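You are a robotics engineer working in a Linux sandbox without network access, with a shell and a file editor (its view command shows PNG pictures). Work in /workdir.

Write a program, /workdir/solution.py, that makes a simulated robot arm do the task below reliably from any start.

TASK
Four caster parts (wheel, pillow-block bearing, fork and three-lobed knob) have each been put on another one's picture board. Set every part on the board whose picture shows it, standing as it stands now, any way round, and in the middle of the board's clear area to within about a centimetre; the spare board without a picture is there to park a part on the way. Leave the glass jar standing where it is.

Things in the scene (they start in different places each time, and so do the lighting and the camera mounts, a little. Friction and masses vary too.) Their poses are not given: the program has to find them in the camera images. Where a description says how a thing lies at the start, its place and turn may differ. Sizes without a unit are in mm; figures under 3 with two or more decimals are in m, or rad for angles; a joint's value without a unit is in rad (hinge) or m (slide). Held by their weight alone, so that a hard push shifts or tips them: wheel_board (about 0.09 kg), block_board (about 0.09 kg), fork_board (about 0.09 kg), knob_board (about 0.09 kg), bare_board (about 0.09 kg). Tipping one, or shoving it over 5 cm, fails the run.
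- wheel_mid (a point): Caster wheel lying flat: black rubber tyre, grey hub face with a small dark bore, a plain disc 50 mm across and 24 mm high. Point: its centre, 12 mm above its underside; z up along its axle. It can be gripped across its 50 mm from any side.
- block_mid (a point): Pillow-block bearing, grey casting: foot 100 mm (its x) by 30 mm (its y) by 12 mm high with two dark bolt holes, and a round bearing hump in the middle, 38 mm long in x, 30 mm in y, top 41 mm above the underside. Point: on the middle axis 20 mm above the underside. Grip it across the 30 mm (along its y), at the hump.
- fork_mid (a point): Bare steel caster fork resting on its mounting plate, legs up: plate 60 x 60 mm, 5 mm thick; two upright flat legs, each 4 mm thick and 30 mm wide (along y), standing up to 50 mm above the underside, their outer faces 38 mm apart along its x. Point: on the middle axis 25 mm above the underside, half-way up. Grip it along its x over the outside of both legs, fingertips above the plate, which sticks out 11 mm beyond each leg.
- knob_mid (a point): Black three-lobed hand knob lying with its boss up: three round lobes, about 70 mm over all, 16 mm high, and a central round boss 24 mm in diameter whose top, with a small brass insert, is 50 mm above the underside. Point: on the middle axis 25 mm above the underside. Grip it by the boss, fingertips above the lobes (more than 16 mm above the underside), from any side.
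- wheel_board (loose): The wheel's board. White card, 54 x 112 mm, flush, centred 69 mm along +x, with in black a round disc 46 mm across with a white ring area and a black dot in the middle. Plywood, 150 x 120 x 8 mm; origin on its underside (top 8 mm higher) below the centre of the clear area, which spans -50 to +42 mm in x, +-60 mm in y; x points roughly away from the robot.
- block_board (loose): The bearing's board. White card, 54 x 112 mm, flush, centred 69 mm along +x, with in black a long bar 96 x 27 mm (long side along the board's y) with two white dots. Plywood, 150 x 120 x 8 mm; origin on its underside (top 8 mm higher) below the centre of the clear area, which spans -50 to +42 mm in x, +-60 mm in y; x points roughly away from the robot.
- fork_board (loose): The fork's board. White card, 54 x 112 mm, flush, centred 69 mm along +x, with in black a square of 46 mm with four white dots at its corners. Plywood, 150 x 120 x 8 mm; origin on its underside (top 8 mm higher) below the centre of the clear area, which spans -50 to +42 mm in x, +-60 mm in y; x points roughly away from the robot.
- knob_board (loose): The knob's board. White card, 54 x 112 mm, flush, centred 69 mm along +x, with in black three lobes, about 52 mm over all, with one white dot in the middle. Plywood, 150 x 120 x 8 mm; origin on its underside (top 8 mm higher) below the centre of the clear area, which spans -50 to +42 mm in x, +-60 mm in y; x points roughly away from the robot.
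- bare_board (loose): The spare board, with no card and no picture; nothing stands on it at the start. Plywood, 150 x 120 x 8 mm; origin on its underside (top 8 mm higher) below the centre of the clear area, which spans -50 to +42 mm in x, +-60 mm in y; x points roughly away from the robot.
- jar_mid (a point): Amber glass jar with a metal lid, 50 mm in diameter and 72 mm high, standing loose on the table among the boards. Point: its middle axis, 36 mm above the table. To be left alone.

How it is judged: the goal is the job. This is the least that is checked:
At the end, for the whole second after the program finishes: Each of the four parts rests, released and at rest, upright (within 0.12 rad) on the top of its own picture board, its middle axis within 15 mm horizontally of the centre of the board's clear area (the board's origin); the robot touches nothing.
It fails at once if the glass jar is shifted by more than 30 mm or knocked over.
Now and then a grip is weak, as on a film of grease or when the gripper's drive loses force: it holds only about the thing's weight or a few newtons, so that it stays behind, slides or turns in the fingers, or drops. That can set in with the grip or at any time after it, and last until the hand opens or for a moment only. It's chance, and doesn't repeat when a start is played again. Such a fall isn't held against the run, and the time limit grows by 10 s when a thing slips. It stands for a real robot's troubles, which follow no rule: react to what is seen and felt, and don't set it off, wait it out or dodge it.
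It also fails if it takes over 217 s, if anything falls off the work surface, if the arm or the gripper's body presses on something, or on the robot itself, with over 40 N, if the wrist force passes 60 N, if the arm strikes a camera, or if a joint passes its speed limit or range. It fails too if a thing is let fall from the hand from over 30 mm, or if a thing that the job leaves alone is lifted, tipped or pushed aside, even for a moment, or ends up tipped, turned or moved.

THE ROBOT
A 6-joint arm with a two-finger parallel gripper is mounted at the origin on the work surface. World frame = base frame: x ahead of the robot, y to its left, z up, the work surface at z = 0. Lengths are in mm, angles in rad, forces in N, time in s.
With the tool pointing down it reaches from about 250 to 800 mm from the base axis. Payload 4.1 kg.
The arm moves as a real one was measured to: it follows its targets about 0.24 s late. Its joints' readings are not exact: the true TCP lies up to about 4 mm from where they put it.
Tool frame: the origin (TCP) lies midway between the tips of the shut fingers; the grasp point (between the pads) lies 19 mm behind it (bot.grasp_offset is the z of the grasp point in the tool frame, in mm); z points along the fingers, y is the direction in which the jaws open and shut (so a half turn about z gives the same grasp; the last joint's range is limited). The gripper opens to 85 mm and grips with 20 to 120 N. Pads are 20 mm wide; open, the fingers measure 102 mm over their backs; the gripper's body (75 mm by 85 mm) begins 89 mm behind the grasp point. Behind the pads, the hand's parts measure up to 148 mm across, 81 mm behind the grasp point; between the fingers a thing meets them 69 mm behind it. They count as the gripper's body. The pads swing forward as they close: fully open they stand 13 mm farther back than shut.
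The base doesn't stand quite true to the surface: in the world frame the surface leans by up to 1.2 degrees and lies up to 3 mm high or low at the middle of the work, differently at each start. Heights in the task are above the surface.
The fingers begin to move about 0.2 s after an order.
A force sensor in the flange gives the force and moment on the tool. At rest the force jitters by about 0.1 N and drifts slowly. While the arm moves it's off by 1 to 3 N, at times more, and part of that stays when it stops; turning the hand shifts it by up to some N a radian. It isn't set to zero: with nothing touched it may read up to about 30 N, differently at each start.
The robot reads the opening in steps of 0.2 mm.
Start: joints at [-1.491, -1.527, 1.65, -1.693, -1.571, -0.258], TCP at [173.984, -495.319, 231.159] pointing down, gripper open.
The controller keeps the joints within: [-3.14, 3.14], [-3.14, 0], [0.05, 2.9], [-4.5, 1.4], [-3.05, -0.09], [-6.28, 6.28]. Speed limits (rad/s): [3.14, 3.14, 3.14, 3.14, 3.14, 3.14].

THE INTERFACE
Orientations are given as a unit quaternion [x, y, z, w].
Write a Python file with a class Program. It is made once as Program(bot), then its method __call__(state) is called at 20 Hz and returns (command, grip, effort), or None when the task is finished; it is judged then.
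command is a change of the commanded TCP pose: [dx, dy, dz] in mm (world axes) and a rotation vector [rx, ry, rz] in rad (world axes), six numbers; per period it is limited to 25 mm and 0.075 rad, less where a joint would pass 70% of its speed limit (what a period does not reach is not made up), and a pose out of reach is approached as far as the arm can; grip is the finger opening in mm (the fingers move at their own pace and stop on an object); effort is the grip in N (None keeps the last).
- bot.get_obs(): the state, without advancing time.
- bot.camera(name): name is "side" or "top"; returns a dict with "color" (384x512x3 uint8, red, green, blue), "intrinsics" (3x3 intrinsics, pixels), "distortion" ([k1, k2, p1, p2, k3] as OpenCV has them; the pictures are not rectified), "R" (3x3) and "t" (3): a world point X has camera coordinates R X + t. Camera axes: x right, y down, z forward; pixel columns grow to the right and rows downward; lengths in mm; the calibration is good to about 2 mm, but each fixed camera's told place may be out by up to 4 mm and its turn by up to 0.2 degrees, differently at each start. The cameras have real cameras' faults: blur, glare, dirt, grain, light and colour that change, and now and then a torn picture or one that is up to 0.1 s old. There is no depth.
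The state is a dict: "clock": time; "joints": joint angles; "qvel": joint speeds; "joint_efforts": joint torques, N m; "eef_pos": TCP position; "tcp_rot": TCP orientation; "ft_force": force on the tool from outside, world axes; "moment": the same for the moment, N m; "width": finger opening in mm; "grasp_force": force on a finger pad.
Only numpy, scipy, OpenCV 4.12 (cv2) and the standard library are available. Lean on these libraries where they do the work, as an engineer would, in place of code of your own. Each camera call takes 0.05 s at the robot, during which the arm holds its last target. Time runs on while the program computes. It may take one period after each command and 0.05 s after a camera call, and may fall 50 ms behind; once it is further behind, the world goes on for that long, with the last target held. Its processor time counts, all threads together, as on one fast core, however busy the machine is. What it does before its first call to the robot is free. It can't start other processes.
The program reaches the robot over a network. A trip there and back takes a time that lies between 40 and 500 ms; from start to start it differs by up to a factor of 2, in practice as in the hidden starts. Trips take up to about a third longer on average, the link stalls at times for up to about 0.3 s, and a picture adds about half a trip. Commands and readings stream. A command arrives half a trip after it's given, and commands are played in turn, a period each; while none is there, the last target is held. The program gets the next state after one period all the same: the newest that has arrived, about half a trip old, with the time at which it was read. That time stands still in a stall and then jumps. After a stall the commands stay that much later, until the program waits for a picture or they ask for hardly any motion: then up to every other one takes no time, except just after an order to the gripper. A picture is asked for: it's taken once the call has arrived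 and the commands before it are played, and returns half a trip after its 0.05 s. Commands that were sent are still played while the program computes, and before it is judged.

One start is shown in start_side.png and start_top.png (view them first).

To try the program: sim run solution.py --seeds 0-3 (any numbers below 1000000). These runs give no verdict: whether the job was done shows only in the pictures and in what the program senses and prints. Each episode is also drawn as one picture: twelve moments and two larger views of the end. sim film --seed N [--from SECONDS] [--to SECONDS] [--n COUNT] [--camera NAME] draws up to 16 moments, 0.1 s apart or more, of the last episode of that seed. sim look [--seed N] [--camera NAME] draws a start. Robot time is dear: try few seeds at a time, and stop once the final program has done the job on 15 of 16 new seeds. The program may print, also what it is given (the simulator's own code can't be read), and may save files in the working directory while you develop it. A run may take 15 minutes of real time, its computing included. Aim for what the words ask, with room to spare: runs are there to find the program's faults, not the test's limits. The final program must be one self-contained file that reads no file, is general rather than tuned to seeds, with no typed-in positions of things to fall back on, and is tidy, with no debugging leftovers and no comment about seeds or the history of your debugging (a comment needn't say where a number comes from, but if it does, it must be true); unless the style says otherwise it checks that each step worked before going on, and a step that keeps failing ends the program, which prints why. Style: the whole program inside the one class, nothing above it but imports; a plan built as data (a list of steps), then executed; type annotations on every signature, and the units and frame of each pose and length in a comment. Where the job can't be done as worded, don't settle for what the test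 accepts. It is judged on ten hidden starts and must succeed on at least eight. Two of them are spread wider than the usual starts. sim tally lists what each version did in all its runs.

View /workdir/start_side.png

View /workdir/start_top.png

```bash
cd /workdir; ls -la; sim --help; sim run --help; sim look --help; nproc; python3 -c "import cv2,scipy,sys;print(cv2.__version__,scipy.__version__,sys.version)"
```

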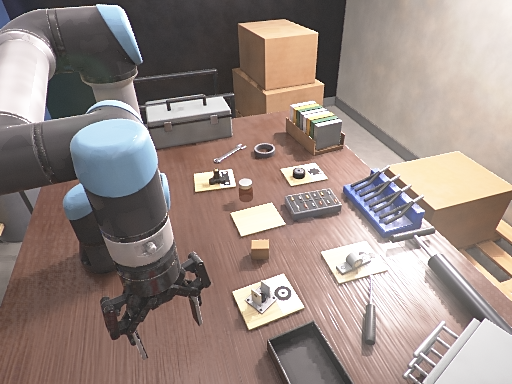

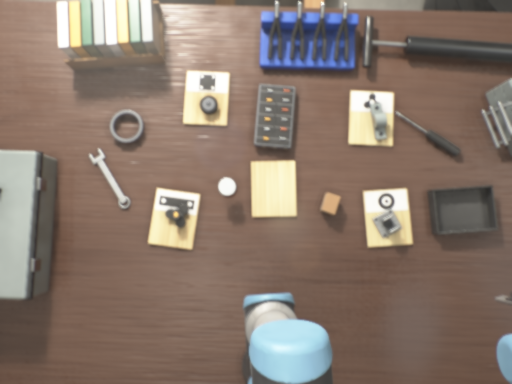

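```text
total 484
drwxr-xr-x  3 agent agent   4096 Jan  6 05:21 .
drwxr-xr-x 23 root  root    4096 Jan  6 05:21 ..
drwxr-xr-x  2 agent agent   4096 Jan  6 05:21 pics
-rw-r--r--  1 agent agent 299409 Jan  1  1970 start_side.png
-rw-r--r--  1 agent agent 178914 Jan  1  1970 start_top.png
usage: sim [-h] {run,look,film,tally} ...

positional arguments:
  {run,look,film,tally}

options:
  -h, --help            show this help message and exit
usage: sim run [-h] [--seeds SEEDS] [--film] program

positional arguments:
  program

options:
  -h, --help     show this help message and exit
  --seeds SEEDS
  --film
usage: sim look [-h] [--seed SEED] [--camera CAMERA]

options:
  -h, --help       show this help message and exit
  --seed SEED
  --camera CAMERA
4
4.12.0 1.16.1 3.13.15 (main, Aug  5 2026, 12:25:43) [GCC 15.3.0]
```

```bash
cd /workdir; time sim look --seed 1; sim look --seed 1 --camera top; sim look --seed 2 --camera top; ls pics; sim tally
```

```text
picture: /workdir/pics/look_1.png
picture: /workdir/pics/look_2.png
picture: /workdir/pics/look_3.png
look_1.png
look_2.png
look_3.png
no runs yet

real	0m2.359s
user	0m0.022s
sys	0m0.015s
```

View /workdir/pics/look_1.png

View /workdir/pics/look_2.png

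View /workdir/pics/look_3.png

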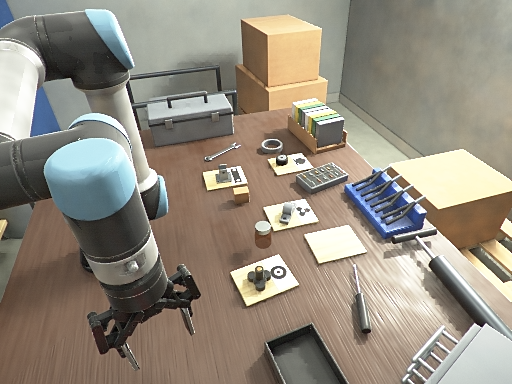

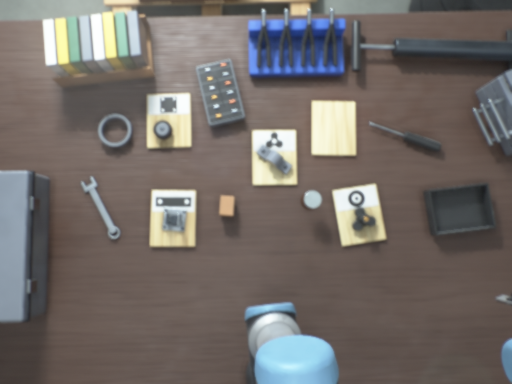

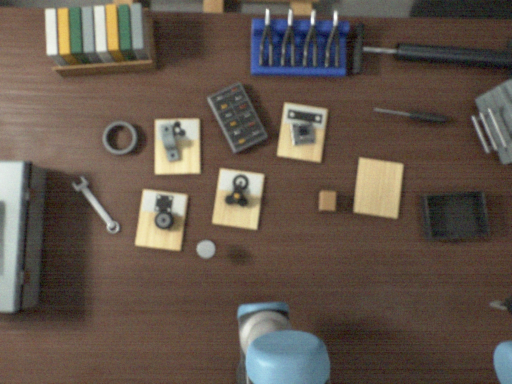

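```bash
cd /workdir; mkdir -p data; cat > cap.py <<'E'
import numpy as np, pickle, time, os
class Program:
    def __init__(s,bot):
        s.bot=bot
    def __call__(s,st):
        d={'st':st,'top':[],'side':[]}
        for i in range(5):
            for n in('top','side'):
                d[n].append(s.bot.camera(n))
        print(st, s.bot.get_obs()['clock'], s.bot.grasp_offset)
        for n in('top','side'):
            c=d[n][0]; print(n,{k:np.round(v,3).tolist() for k,v in c.items() if k!='color'}, -np.array(c['R']).T@c['t'])
        k=len(os.listdir('/workdir/data'))
        pickle.dump(d,open('/workdir/data/c%d_%d.pkl'%(k,time.time()*1000%1e7),'wb'))
        return None
E
time sim run cap.py --seeds 0-3; ls data pics
```

```text
seed 0: ran (4.53 s)
  peaks (forces smoothed over 0.04 s; joint_speed as a share of its limit): {'wrist_N': 0.04, 'joint_speed': 0.0}
  printed:
    {'clock': 0.0, 'joints': array([-1.491096, -1.527096,  1.649604, -1.6932  , -1.5708  , -0.258108]), 'qvel': array([ 2.48326670e-04, -2.71249067e-04, -9.22894349e-05, -9.07953209e-04,
           -7.73874093e-04, -1.65538918e-04]), 'joint_efforts': array([-1.63974912e-01, -2.42256430e+01, -2.30053828e+01, -2.55920147e+00,
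           -5.00459321e-03,  1.03477573e-02]), 'eef_pos': array([ 173.9863012 , -495.31684779,  231.15471583]), 'tcp_rot': array([ 8.15910559e-01, -5.78178137e-01, -3.48617099e-05, -3.88465484e-05]), 'ft_force': array([  3.86180221,   7.33618659, -12.28261353]), 'moment': array([ 0.24280254, -0.01379575,  0.06858528]), 'grasp_force': 0.0, 'width': 85.34} 3.15 -18.8
    top {'intrinsics': [[484.8, 0.0, 248.823], [0.0, 484.256, 178.327], [0.0, 0.0, 1.0]], 'distortion': [0.0, 0.0, 0.0, 0.0, 0.0], 'R': [[-0.006, -1.0, -0.009], [-0.993, 0.007, -0.114], [0.115, 0.009, -0.993]], 't': [54.187, 510.841, 1236.112]} [ 366.2101829    40.11658662 1286.91441738]
    side {'intrinsics': [[345.12, 0.0, 263.217], [0.0, 344.747, 191.98], [0.0, 0.0, 1.0]], 'distortion': [-0.055, 0.064, 0.0, -0.0, -0.021], 'R': [[0.96, -0.281, 0.005], [-0.163, -0.568, -0.807], [0.229, 0.774, -0.591]], 't': [-476.68, 157.708, 1015.482]} [ 250.1110758  -829.93277664  729.35252821]
seed 1: ran (3.86 s)
  peaks (forces smoothed over 0.04 s; joint_speed as a share of its limit): {'wrist_N': 0.04, 'joint_speed': 0.0}
  printed:
    {'clock': 0.0, 'joints': array([-1.491096, -1.527096,  1.649604, -1.6932  , -1.5708  , -0.258096]), 'qvel': array([-0.00035283, -0.00012368, -0.00131094,  0.00033129, -0.00037918,
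            0.0006404 ]), 'joint_efforts': array([ 4.43544941e-01, -2.47013322e+01, -2.29451001e+01, -2.53669030e+00,
            5.24497097e-02,  2.41018551e-02]), 'eef_pos': array([ 173.9863012 , -495.31684779,  231.15471583]), 'tcp_rot': array([ 8.15907090e-01, -5.78183032e-01, -3.48619430e-05, -3.88463392e-05]), 'ft_force': array([ 1.06866551, -7.05525823, -3.16889619]), 'moment': array([2.10419170e-02, 8.32124163e-06, 1.40751988e-02]), 'grasp_force': 0.0, 'width': 85.34} 2.4917 -18.8
    top {'intrinsics': [[484.8, 0.0, 248.823], [0.0, 484.256, 178.327], [0.0, 0.0, 1.0]], 'distortion': [0.0, 0.0, 0.0, 0.0, 0.0], 'R': [[-0.02, -1.0, -0.001], [-0.994, 0.02, -0.107], [0.107, -0.001, -0.994]], 't': [74.195, 508.564, 1262.083]} [ 372.40586137   65.69514037 1309.19565499]
    side {'intrinsics': [[345.12, 0.0, 263.217], [0.0, 344.747, 191.98], [0.0, 0.0, 1.0]], 'distortion': [-0.055, 0.064, 0.0, -0.0, -0.021], 'R': [[0.953, -0.301, -0.037], [-0.213, -0.577, -0.789], [0.216, 0.76, -0.613]], 't': [-463.686, 186.806, 1019.702]} [ 261.84705361 -806.39687111  755.54801068]
seed 2: ran (4.67 s)
  peaks (forces smoothed over 0.04 s; joint_speed as a share of its limit): {'wrist_N': 0.04, 'joint_speed': 0.0}
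  printed:
    {'clock': 0.0, 'joints': array([-1.491096, -1.527096,  1.649604, -1.6932  , -1.5708  , -0.258096]), 'qvel': array([ 0.00013453, -0.00015411,  0.00028749,  0.00054464,  0.00076768,
           -0.00056778]), 'joint_efforts': array([-3.03798479e-01, -2.41826604e+01, -2.30152904e+01, -2.56348249e+00,
           -9.57429810e-03, -1.86940751e-02]), 'eef_pos': array([ 173.9863012 , -495.31684779,  231.15471583]), 'tcp_rot': array([ 8.15907090e-01, -5.78183032e-01, -3.48619430e-05, -3.88463392e-05]), 'ft_force': array([ -0.2895076 ,  -2.63796353, -10.55696244]), 'moment': array([ 0.05945186, -0.15886539,  0.03873464]), 'grasp_force': 0.0, 'width': 85.34} 3.275 -18.8
    top {'intrinsics': [[484.8, 0.0, 248.823], [0.0, 484.256, 178.327], [0.0, 0.0, 1.0]], 'distortion': [0.0, 0.0, 0.0, 0.0, 0.0], 'R': [[0.015, -1.0, 0.011], [-0.992, -0.016, -0.122], [0.122, -0.009, -0.992]], 't': [43.951, 513.659, 1256.476]} [ 355.80085424   64.00016542 1309.12862261]
    side {'intrinsics': [[345.12, 0.0, 263.217], [0.0, 344.747, 191.98], [0.0, 0.0, 1.0]], 'distortion': [-0.055, 0.064, 0.0, -0.0, -0.021], 'R': [[0.954, -0.299, 0.009], [-0.177, -0.589, -0.788], [0.241, 0.75, -0.615]], 't': [-482.341, 160.292, 1019.856]} [ 242.40360914 -815.1389452   758.44665622]
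seed 3: ran (3.68 s)
  peaks (forces smoothed over 0.04 s; joint_speed as a share of its limit): {'wrist_N': 0.02, 'joint_speed': 0.0}
  printed:
    {'clock': 0.0, 'joints': array([-1.491096, -1.527096,  1.649604, -1.6932  , -1.5708  , -0.258096]), 'qvel': array([-0.0003037 ,  0.00037257,  0.00018323,  0.00044335, -0.00011039,
           -0.00022203]), 'joint_efforts': array([-5.58163763e-01, -2.46046987e+01, -2.29793356e+01, -2.51826006e+00,
           -2.36854205e-02, -3.69944158e-03]), 'eef_pos': array([ 173.9863012 , -495.31684779,  231.15471583]), 'tcp_rot': array([ 8.15907090e-01, -5.78183032e-01, -3.48619430e-05, -3.88463392e-05]), 'ft_force': array([3.48140568, 0.03352631, 0.41794558]), 'moment': array([-0.0066027 , -0.04441042,  0.03124846]), 'grasp_force': 0.0, 'width': 85.34} 2.3167 -18.8
    top {'intrinsics': [[484.8, 0.0, 248.823], [0.0, 484.256, 178.327], [0.0, 0.0, 1.0]], 'distortion': [0.0, 0.0, 0.0, 0.0, 0.0], 'R': [[0.023, -1.0, -0.013], [-0.994, -0.022, -0.111], [0.111, 0.016, -0.994]], 't': [66.935, 492.147, 1258.5]} [ 347.68909208   57.71416121 1306.25174769]
    side {'intrinsics': [[345.12, 0.0, 263.217], [0.0, 344.747, 191.98], [0.0, 0.0, 1.0]], 'distortion': [-0.055, 0.064, 0.0, -0.0, -0.021], 'R': [[0.955, -0.294, 0.026], [-0.155, -0.574, -0.804], [0.252, 0.764, -0.594]], 't': [-460.764, 153.405, 989.979]} [ 214.96547874 -804.02213851  723.34935294]
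4 run
data:
c0_2948056.pkl
c1_2948247.pkl
c2_2948357.pkl
c3_2949295.pkl

pics:
look_1.png
look_2.png
look_3.png

real	0m8.978s
user	0m0.025s
sys	0m0.009s
```

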